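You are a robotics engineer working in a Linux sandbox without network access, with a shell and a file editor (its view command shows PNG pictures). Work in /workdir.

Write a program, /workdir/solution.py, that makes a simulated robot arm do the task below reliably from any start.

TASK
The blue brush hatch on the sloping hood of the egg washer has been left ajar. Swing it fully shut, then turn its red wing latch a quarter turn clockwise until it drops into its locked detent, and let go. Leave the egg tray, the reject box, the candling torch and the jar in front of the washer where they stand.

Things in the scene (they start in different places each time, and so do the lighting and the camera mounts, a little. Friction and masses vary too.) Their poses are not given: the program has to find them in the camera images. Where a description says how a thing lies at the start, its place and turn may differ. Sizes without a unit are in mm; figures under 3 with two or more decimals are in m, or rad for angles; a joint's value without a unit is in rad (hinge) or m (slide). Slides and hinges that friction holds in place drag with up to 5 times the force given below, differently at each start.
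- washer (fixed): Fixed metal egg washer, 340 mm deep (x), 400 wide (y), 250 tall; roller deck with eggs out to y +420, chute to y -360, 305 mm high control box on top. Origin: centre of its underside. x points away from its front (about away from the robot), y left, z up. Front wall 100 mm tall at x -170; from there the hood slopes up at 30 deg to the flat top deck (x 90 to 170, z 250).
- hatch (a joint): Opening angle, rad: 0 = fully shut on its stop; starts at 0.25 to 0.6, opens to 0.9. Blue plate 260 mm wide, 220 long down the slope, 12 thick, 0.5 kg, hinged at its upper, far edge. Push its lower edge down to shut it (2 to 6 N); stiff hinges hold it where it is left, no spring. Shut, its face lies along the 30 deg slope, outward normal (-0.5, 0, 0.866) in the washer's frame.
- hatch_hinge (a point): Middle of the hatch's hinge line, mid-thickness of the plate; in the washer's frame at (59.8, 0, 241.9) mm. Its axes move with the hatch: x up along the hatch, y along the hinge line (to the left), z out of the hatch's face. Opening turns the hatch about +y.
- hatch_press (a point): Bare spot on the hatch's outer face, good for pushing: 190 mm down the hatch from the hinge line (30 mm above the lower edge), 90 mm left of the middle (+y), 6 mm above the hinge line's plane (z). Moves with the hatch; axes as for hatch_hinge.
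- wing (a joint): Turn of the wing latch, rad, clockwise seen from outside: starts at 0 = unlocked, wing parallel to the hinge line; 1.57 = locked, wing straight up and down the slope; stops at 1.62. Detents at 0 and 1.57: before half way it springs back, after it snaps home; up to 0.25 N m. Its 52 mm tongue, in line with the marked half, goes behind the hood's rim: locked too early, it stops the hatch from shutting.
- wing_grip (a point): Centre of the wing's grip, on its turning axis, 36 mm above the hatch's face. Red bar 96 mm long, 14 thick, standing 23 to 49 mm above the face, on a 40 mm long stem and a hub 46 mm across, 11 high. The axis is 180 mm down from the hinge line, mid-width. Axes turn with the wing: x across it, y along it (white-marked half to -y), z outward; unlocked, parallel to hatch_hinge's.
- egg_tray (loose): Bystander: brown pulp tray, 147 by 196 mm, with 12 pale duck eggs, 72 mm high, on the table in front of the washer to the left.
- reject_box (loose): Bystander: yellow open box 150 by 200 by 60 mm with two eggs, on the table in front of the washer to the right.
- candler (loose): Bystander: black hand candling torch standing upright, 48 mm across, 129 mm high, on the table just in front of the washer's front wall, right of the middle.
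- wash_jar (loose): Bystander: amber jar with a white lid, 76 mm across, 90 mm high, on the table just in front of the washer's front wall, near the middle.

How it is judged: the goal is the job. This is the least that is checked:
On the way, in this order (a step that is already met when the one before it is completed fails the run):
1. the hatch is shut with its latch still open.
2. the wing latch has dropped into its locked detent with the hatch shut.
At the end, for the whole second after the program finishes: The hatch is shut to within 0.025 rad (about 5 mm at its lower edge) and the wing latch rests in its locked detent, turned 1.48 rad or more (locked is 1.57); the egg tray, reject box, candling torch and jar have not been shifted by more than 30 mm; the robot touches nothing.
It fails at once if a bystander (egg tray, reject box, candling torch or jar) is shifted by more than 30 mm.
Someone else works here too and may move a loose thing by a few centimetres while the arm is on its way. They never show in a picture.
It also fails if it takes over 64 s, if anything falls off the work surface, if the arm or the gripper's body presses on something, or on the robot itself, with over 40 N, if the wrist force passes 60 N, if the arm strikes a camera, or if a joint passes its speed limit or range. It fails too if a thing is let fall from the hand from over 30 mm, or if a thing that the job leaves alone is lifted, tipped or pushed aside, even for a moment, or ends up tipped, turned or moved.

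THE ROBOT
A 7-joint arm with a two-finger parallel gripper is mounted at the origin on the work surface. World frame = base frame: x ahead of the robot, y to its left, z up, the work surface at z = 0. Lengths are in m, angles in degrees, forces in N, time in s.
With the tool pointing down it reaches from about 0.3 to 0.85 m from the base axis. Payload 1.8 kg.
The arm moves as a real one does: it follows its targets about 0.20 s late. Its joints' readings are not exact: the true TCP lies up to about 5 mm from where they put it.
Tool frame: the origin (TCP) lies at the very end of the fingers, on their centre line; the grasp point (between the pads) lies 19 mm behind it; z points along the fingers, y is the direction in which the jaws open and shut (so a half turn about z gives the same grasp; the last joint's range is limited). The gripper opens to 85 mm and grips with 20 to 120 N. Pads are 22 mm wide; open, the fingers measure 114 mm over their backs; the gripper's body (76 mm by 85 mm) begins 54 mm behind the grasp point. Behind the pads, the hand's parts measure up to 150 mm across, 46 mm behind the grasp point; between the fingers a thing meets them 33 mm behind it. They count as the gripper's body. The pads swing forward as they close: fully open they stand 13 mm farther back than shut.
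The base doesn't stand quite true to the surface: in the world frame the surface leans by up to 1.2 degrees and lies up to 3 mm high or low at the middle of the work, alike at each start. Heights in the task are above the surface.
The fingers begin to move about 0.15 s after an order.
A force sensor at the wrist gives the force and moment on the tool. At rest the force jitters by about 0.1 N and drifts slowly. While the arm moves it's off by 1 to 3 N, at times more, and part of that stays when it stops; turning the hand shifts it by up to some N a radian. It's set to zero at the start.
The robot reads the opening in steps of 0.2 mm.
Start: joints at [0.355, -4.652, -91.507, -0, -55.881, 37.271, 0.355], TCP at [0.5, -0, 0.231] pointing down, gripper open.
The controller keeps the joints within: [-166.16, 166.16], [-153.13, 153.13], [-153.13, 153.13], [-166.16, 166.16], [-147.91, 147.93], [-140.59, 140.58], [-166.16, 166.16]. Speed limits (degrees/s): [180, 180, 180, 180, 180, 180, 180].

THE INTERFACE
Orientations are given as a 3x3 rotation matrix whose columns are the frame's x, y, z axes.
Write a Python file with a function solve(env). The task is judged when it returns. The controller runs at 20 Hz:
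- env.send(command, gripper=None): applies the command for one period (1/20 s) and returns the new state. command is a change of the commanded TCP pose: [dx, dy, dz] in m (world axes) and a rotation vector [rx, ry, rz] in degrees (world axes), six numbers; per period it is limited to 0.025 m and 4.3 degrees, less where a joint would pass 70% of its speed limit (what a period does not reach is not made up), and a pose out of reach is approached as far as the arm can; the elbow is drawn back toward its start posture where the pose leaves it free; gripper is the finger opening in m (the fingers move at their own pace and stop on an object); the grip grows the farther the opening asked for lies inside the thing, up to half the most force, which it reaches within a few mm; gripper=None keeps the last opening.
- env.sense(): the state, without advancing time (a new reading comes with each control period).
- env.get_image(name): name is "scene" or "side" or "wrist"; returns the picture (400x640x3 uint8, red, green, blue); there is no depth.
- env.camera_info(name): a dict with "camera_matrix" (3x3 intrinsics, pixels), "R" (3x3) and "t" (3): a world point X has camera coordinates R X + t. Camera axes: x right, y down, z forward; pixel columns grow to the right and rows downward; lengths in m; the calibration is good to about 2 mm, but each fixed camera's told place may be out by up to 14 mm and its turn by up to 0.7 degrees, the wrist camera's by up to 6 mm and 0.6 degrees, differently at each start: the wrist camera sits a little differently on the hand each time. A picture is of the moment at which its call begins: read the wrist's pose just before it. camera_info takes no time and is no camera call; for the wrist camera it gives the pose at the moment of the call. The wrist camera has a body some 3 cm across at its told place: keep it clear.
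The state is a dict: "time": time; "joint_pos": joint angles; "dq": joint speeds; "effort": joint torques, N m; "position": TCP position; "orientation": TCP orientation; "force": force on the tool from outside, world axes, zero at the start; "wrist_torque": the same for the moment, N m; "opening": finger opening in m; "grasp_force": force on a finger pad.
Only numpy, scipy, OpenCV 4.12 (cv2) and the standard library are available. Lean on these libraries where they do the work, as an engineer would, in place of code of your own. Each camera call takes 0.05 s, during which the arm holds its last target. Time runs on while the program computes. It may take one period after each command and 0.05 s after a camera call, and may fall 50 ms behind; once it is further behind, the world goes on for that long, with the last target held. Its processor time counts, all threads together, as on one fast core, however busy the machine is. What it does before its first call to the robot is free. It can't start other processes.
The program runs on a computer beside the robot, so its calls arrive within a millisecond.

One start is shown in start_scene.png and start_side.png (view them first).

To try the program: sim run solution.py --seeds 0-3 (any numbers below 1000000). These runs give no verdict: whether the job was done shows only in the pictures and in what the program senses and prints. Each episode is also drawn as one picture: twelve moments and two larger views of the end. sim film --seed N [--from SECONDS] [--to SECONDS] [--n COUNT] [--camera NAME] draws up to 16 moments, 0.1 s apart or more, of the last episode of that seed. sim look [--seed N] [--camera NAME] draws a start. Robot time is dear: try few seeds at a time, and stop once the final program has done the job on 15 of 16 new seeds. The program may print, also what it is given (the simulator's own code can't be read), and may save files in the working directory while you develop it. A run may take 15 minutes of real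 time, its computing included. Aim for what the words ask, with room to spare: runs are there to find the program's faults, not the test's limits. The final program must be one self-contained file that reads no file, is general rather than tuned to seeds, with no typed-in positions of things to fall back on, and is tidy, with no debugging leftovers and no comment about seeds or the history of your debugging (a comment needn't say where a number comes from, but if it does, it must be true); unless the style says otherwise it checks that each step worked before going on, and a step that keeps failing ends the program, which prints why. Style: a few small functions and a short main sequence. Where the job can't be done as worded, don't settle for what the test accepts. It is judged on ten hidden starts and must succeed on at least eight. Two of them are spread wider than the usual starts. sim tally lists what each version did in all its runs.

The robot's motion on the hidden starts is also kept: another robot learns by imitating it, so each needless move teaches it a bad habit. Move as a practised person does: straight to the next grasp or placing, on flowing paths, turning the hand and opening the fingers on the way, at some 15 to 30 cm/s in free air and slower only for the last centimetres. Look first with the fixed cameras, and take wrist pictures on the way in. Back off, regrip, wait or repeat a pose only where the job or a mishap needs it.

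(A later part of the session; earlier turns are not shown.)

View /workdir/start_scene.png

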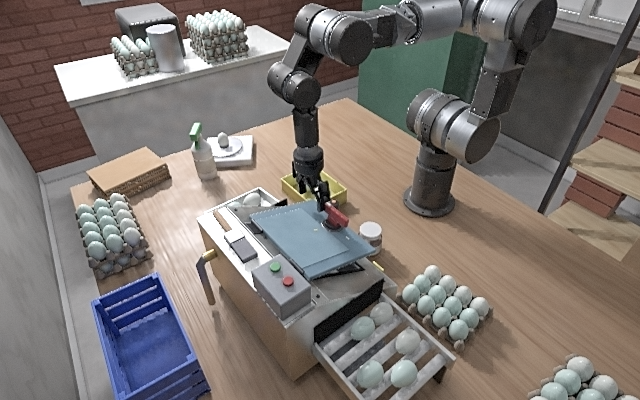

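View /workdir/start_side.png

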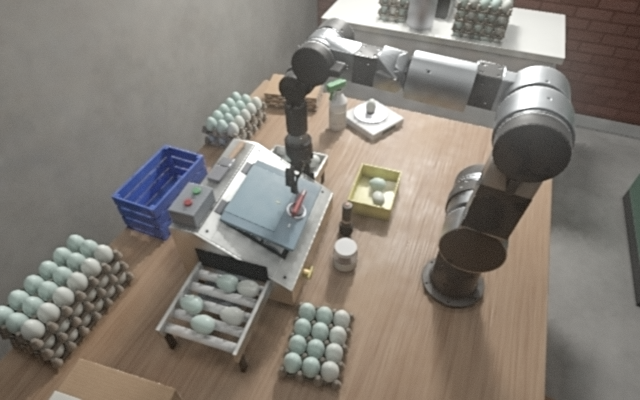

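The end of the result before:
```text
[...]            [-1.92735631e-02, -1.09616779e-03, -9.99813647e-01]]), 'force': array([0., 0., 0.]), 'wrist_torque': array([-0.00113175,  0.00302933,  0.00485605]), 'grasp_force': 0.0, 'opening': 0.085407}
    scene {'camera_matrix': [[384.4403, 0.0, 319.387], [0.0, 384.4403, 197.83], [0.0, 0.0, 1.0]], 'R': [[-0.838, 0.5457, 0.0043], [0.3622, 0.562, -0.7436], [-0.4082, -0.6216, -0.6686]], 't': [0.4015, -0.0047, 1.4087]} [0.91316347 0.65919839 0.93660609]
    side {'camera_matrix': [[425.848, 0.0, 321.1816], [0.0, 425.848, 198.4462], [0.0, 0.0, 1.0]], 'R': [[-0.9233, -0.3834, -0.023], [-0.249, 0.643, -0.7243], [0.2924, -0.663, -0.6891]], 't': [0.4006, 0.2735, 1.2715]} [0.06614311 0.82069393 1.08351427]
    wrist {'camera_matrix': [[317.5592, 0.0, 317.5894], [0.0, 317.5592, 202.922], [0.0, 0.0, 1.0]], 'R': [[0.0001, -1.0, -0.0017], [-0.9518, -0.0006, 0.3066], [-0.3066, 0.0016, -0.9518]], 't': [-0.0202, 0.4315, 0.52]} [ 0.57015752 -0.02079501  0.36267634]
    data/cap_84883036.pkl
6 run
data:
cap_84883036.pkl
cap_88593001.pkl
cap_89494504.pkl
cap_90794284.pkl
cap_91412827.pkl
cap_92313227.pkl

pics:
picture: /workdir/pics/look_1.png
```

```bash
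cd /workdir; i=0; for f in 89494504 92313227 90794284 91412827 88593001 84883036; do mv data/cap_$f.pkl data/s$i.pkl; i=$((i+1)); done
cat > mont.py <<'E'
import pickle,cv2,numpy as np
rows=[]
for s in range(6):
    d=pickle.load(open(f'data/s{s}.pkl','rb'))
    a=cv2.resize(d['scene'][140:340,170:490],None,fx=2,fy=2,interpolation=cv2.INTER_CUBIC)
    b=cv2.resize(d['side'][110:310,120:440],None,fx=2,fy=2,interpolation=cv2.INTER_CUBIC)
    rows.append(np.hstack([a,b,d['wrist']]))
cv2.imwrite('m0.png',np.vstack(rows[:3])[...,::-1]);cv2.imwrite('m1.png',np.vstack(rows[3:])[...,::-1])
E
python3 mont.py
```

View /workdir/m0.png

View /workdir/m1.png

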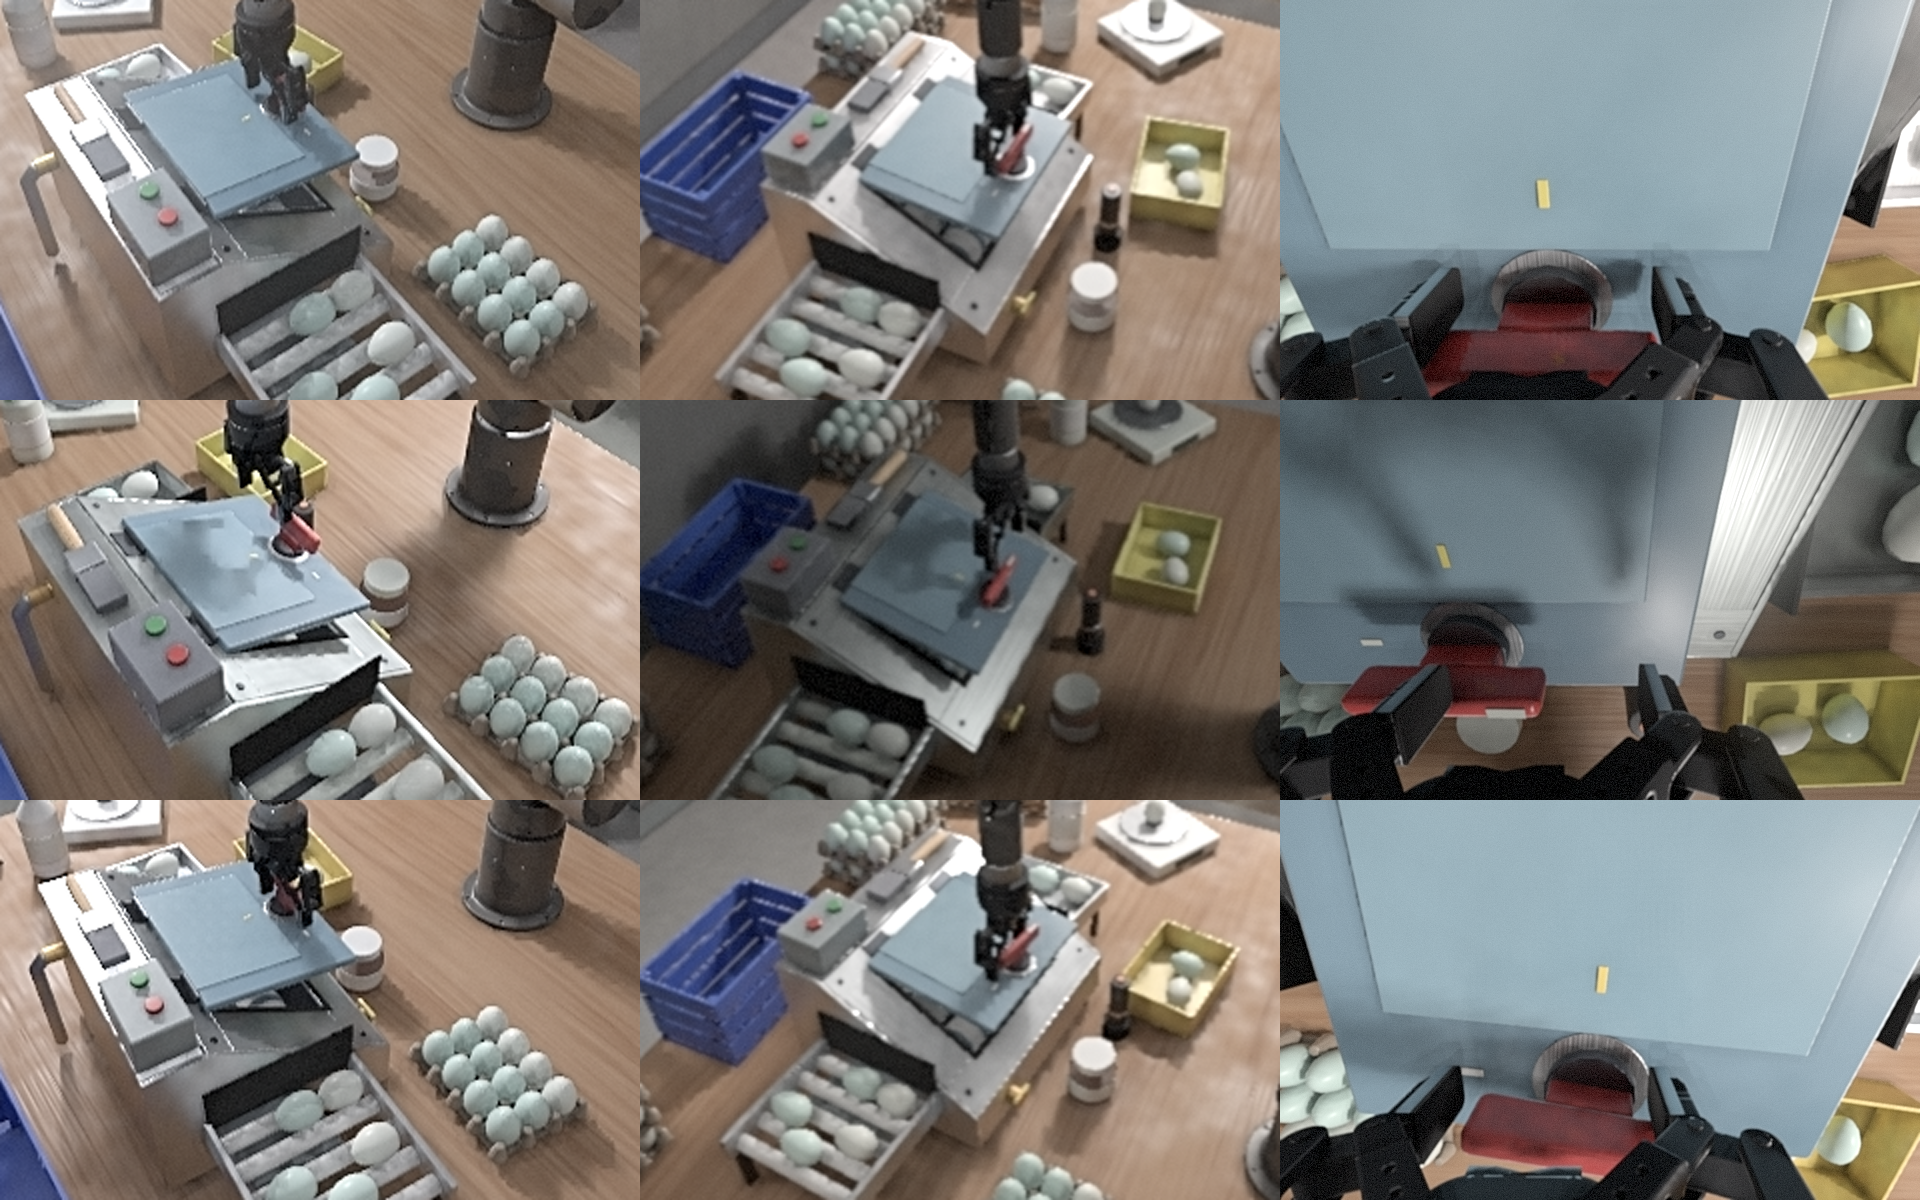

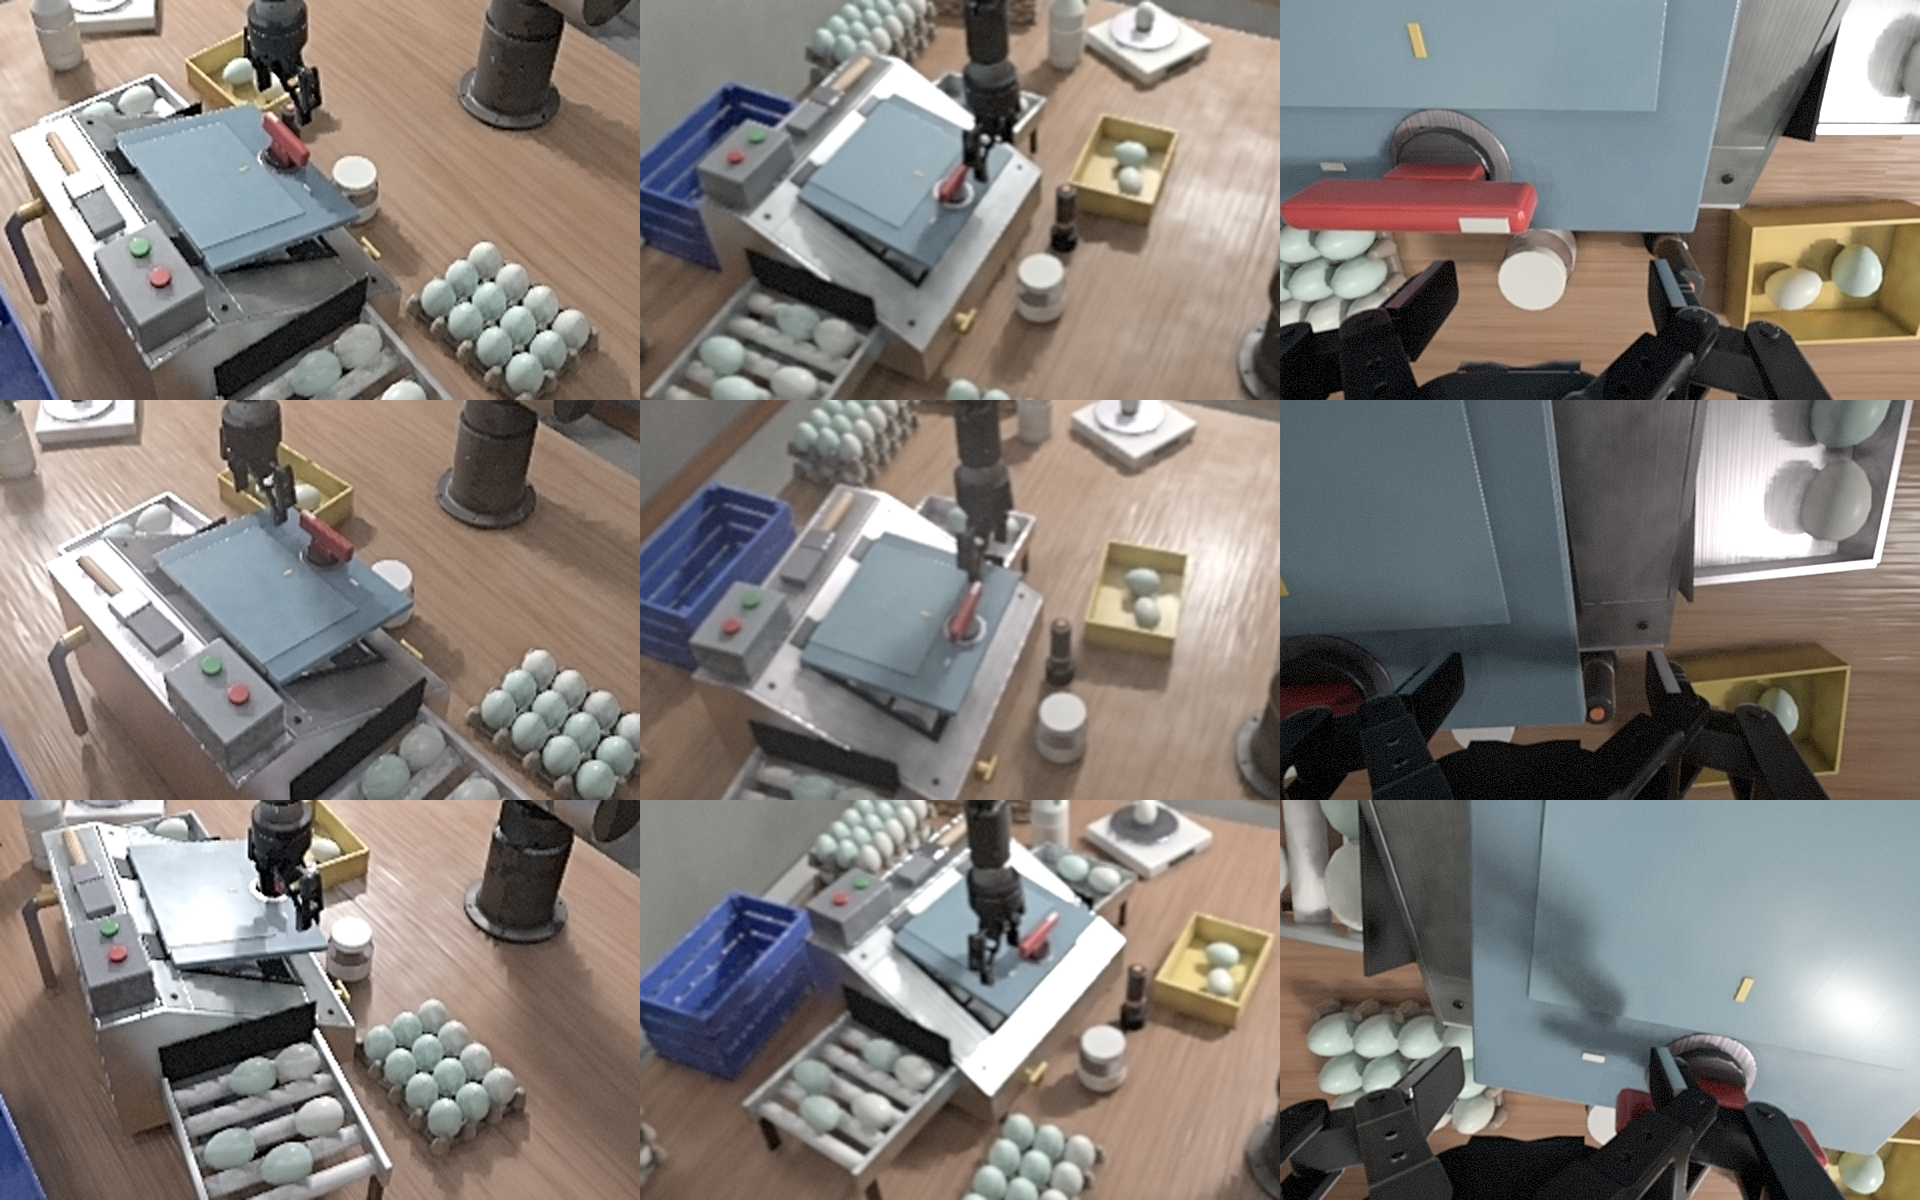

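```bash
cd /workdir; cat > col.py <<'E'
import pickle,cv2,numpy as np
def masks(im):
    hsv=cv2.cvtColor(cv2.GaussianBlur(im,(0,0),0.8),cv2.COLOR_RGB2HSV)
    h,s,v=[hsv[...,i].astype(int) for i in range(3)]
    return (h>=92)&(h<=110)&(s>30)&(s<150)&(v>30), ((h>=170)|(h<=3))&(s>110)&(v>35)
rows=[]
for s in range(6):
    d=pickle.load(open(f'data/s{s}.pkl','rb'));r=[]
    for n in('scene','side','wrist'):
        b,rd=masks(d[n]);o=d[n]//2;o[b]=(0,120,255);o[rd]=(255,0,0);r.append(o)
        hsv=cv2.cvtColor(d[n],cv2.COLOR_RGB2HSV);print(s,n,np.percentile(hsv[b],[5,50,95],axis=0).T.tolist())
    rows.append(np.hstack(r))
cv2.imwrite('m0.png',np.vstack(rows[:3])[...,::-1]);cv2.imwrite('m1.png',np.vstack(rows[3:])[...,::-1])
E
python3 col.py
```

View /workdir/m0.png

View /workdir/m1.png

```text
0 scene [[101.0, 102.0, 105.0], [34.30000000000001, 50.0, 60.0], [81.0, 179.0, 193.0]]
0 side [[99.0, 101.0, 102.0], [31.0, 34.0, 41.0], [81.0, 176.0, 192.0]]
0 wrist [[98.0, 99.0, 101.0], [37.0, 45.0, 55.0], [80.0, 177.0, 187.0]]
1 scene [[102.0, 103.0, 105.0], [34.0, 44.0, 53.0], [52.0, 187.0, 218.0]]
1 side [[99.0, 100.0, 102.0], [37.10000000000002, 52.0, 59.0], [55.0, 97.0, 114.0]]
1 wrist [[99.0, 100.0, 102.0], [36.0, 49.0, 56.0], [81.0, 117.0, 139.0]]
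2 scene [[101.0, 102.0, 106.0], [35.0, 46.0, 59.0], [45.0, 188.0, 204.0]]
2 side [[98.0, 99.0, 101.0], [32.0, 37.0, 44.0], [88.0, 180.0, 186.0]]
2 wrist [[98.0, 99.0, 101.0], [35.0, 46.0, 55.0], [58.0, 190.0, 202.0]]
3 scene [[100.0, 101.0, 103.0], [36.0, 49.0, 58.0], [66.80000000000001, 184.0, 197.0]]
3 side [[99.0, 100.0, 102.0], [34.0, 41.0, 51.0], [78.25, 177.0, 187.0]]
3 wrist [[98.0, 100.0, 102.0], [42.0, 48.0, 54.0], [87.0, 161.0, 172.0]]
4 scene [[101.0, 103.0, 105.0], [36.0, 48.0, 54.0], [101.0, 166.0, 186.0]]
4 side [[99.0, 100.0, 103.0], [32.0, 38.0, 42.0], [113.0, 160.0, 174.0]]
4 wrist [[99.0, 100.0, 102.0], [46.0, 52.0, 62.0], [60.0, 106.0, 119.0]]
5 scene [[102.0, 104.0, 108.0], [30.0, 39.0, 96.09999999999991], [22.0, 82.0, 206.0]]
5 side [[99.0, 101.0, 102.0], [34.0, 44.0, 52.0], [46.0, 177.0, 193.44999999999982]]
5 wrist [[97.0, 98.0, 100.0], [33.0, 44.0, 53.0], [89.0, 168.0, 180.0]]
```

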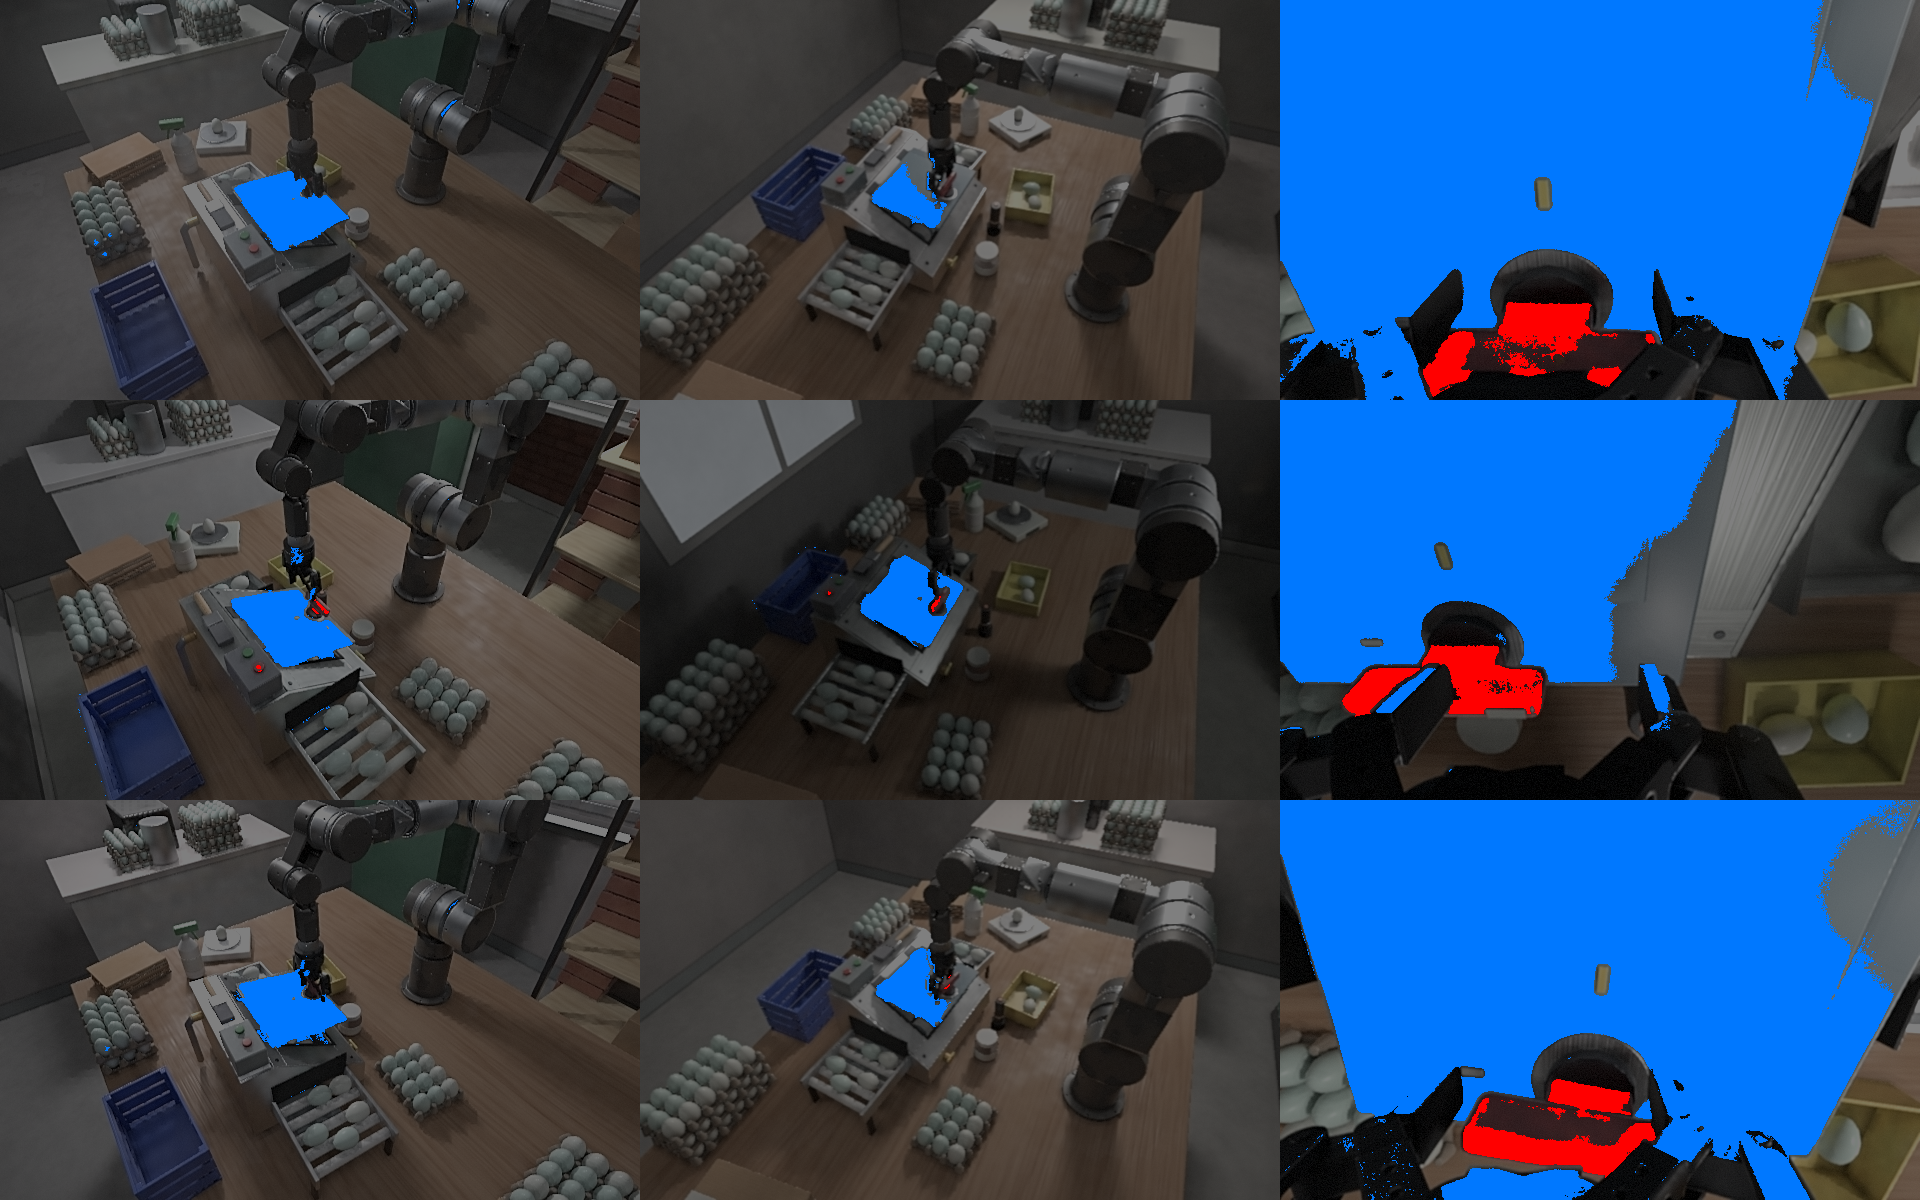

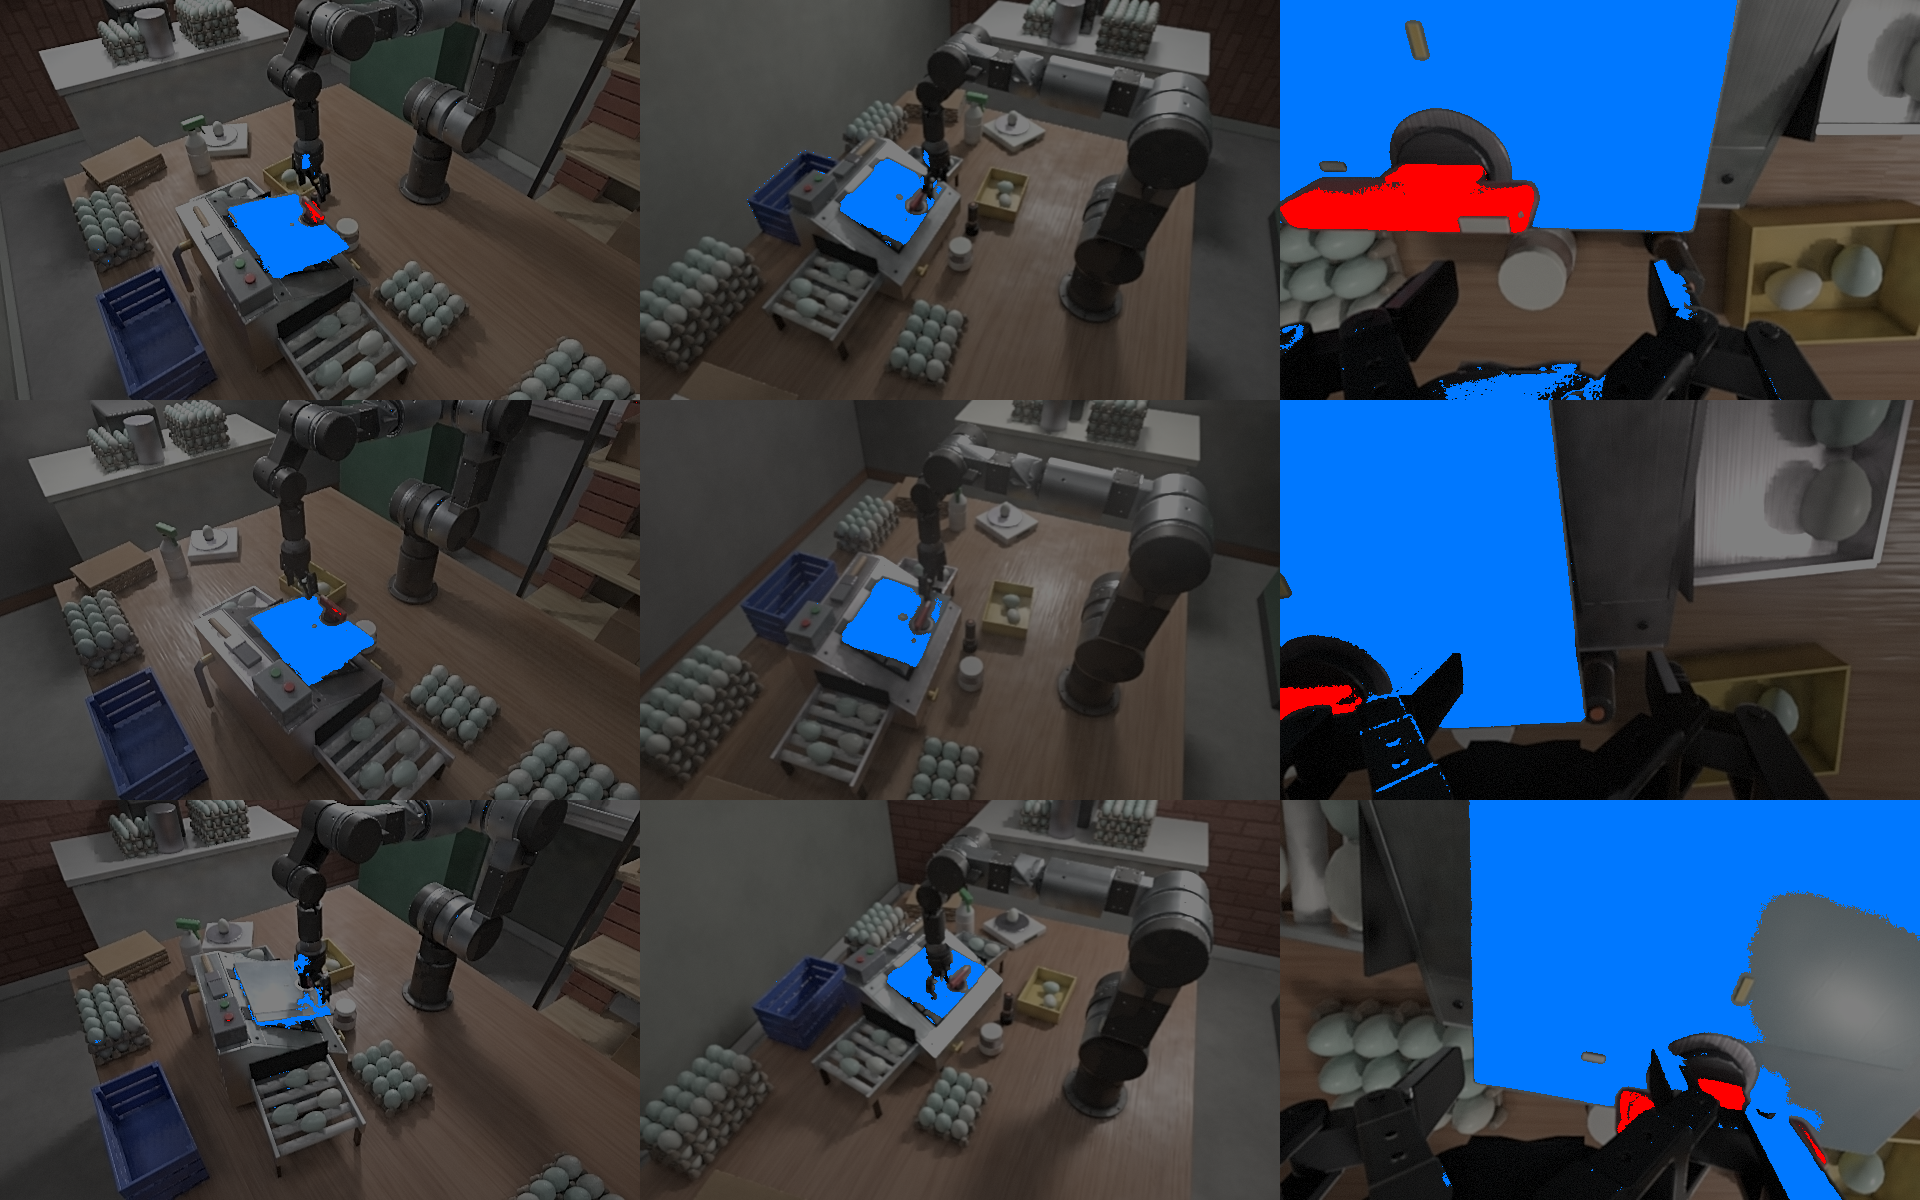

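```bash
cd /workdir; cat > vis.py <<'E'
import itertools
import cv2
import numpy as np
from scipy.optimize import least_squares
from scipy.spatial.transform import Rotation

SLOPE = np.radians(30)
HINGE_HEIGHT = 0.2419
GRIP = np.array([-0.180, 0, 0.042])

def box(centre, size):
    return centre + np.array(list(itertools.product((-.5, .5), repeat=3))) * size

PLATE = [box((-0.110, 0, 0), (0.220, 0.260, 0.012))]
WING = [box(GRIP, (0.014, 0.096, 0.026)), box((-0.180, 0, 0.025), (0.014, 0.040, 0.016))]

def hatch_axes(yaw, angle):
    return Rotation.from_euler("ZY", [yaw, angle - SLOPE]).as_matrix()

def outline(mask, count=120):
    mask = cv2.morphologyEx(mask.astype(np.uint8), cv2.MORPH_OPEN, np.ones((3, 3)))
    contours, _ = cv2.findContours(mask, cv2.RETR_EXTERNAL, cv2.CHAIN_APPROX_NONE)
    if not contours: return np.zeros((0,2))
    p = max(contours, key=cv2.contourArea)[:, 0]
    p = p[np.all((p > 1) & (p < np.array(mask.shape[::-1]) - 2), axis=1)]
    return p[::len(p)//count+1].astype(float)

def masks(im):
    h,s,v = cv2.split(cv2.cvtColor(cv2.GaussianBlur(im,(3,3),0),cv2.COLOR_RGB2HSV))
    return (h>=92)&(h<=110)&(s>18)&(s<100)&(v>50), ((h>=160)|(h<=3))&(s>60)&(v>30)

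def view(im, info, mount):
    b,r=masks(im)
    K,R,t=[np.array(info[k]) for k in ('camera_matrix','R','t')]
    return dict(K=K,R=R,t=t,blue=outline(b),red=outline(r),im=im,mount=mount)

def project(v, X, shift=0):
    p=(X@v['R'].T+v['t']+shift)@v['K'].T
    return p[:,:2]/p[:,2:]

def hull_distance(points, corners):
    hull=corners[cv2.convexHull(corners.astype(np.float32),returnPoints=False)[:,0]]
    e=np.roll(hull,-1,0)-hull
    n=e[:,::-1]*(1,-1)/np.linalg.norm(e,axis=1,keepdims=True)
    return (points@n.T-(hull*n).sum(1)).max(1)

def misfit(p,v,key,shift=0):
    A=hatch_axes(p[3],p[4])
    return np.min([hull_distance(v[key],project(v,b@A.T+p[:3],shift)) for b in (PLATE if key=='blue' else WING)],axis=0)

def coarse(views):
    v=max(views,key=lambda v:cv2.contourArea(v['blue'].astype(np.float32)))
    c=-v['R'].T@v['t']; ray=v['R'].T@np.linalg.solve(v['K'],[*v['blue'].mean(0),1])
    m=c+ray*(0.23-c[2])/ray[2]
    p0=np.array([m[0]+.11,m[1],HINGE_HEIGHT,0,.42,0,0,0,0])
    def res(p):
        return np.concatenate([misfit(p,v,'blue',np.r_[p[5+2*i:7+2*i],0]) for i,v in enumerate(views)]+[np.repeat(np.r_[p[5:]/.01,(p[2]-HINGE_HEIGHT)/.003],4)])
    r=least_squares(res,p0,loss='soft_l1',f_scale=1,x_scale=[.01]*3+[.1]*2+[.01]*4,ftol=1e-3)
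    r=least_squares(res,r.x,loss='cauchy',f_scale=1,x_scale=[.01]*3+[.1]*2+[.01]*4,ftol=1e-3)
    return r.x,r

def draw(v,p,shift=0,z=1):
    im=cv2.resize(v['im'],None,fx=z,fy=z,interpolation=cv2.INTER_CUBIC);A=hatch_axes(p[3],p[4])
    for b in PLATE+WING:
        q=(project(v,b@A.T+p[:3],shift)+.5)*z-.5
        cv2.polylines(im,[(cv2.convexHull(q.astype(np.float32))*16).astype(np.int32)],True,(0,255,0),1,cv2.LINE_AA,4)
    for k,c in(('blue',(0,0,255)),('red',(255,255,0))):
        for q in v[k]: cv2.circle(im,tuple(int(a) for a in (q+.5)*z),1,c,-1)
    return im
E
cat > t1.py <<'E'
from vis import *
import pickle,time
rows=[]
for s in range(6):
    d=pickle.load(open(f'data/s{s}.pkl','rb'))
    t=time.time();V=[view(d[n],d[n+'_info'],n) for n in('scene','side','wrist')]
    p,r=coarse(V[:2]);print(s,p.round(3),(np.abs(r.fun)<1.5).mean().round(2),'wing',(p[:3]+hatch_axes(*p[3:5])@GRIP).round(3),time.time()-t)
    rows.append(np.hstack([draw(V[0],p,np.r_[p[5:7],0],2)[280:680,340:980],draw(V[1],p,np.r_[p[7:9],0],2)[220:620,240:880],draw(V[2],p)]))
cv2.imwrite('m0.png',np.vstack(rows[:3])[...,::-1]);cv2.imwrite('m1.png',np.vstack(rows[3:])[...,::-1])
E
python3 t1.py
```

View /workdir/m0.png

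View /workdir/m1.png

```text
0 [ 0.684 -0.033  0.241 -0.001  0.447  0.042  0.01   0.004  0.047] 0.54 wing [ 0.501 -0.033  0.269] 0.03262209892272949
1 [ 0.675  0.048  0.242  0.01   0.172 -0.002  0.008  0.01   0.001] 0.68 wing [0.491 0.046 0.219] 0.02378225326538086
2 [ 0.703 -0.04   0.241 -0.026  0.311  0.041  0.002  0.     0.019] 0.52 wing [ 0.518 -0.036  0.244] 0.02605724334716797
3 [ 0.722  0.051  0.242  0.01   0.239  0.003  0.001  0.    -0.004] 0.68 wing [0.537 0.049 0.232] 0.02080988883972168
4 [0.684 0.094 0.241 0.084 0.397 0.045 0.008 0.005 0.044] 0.61 wing [0.501 0.078 0.26 ] 0.025504112243652344
5 [ 0.654 -0.122  0.241 -0.146  0.234  0.003 -0.002 -0.007  0.008] 0.44 wing [ 0.472 -0.095  0.23 ] 0.02499246597290039
```

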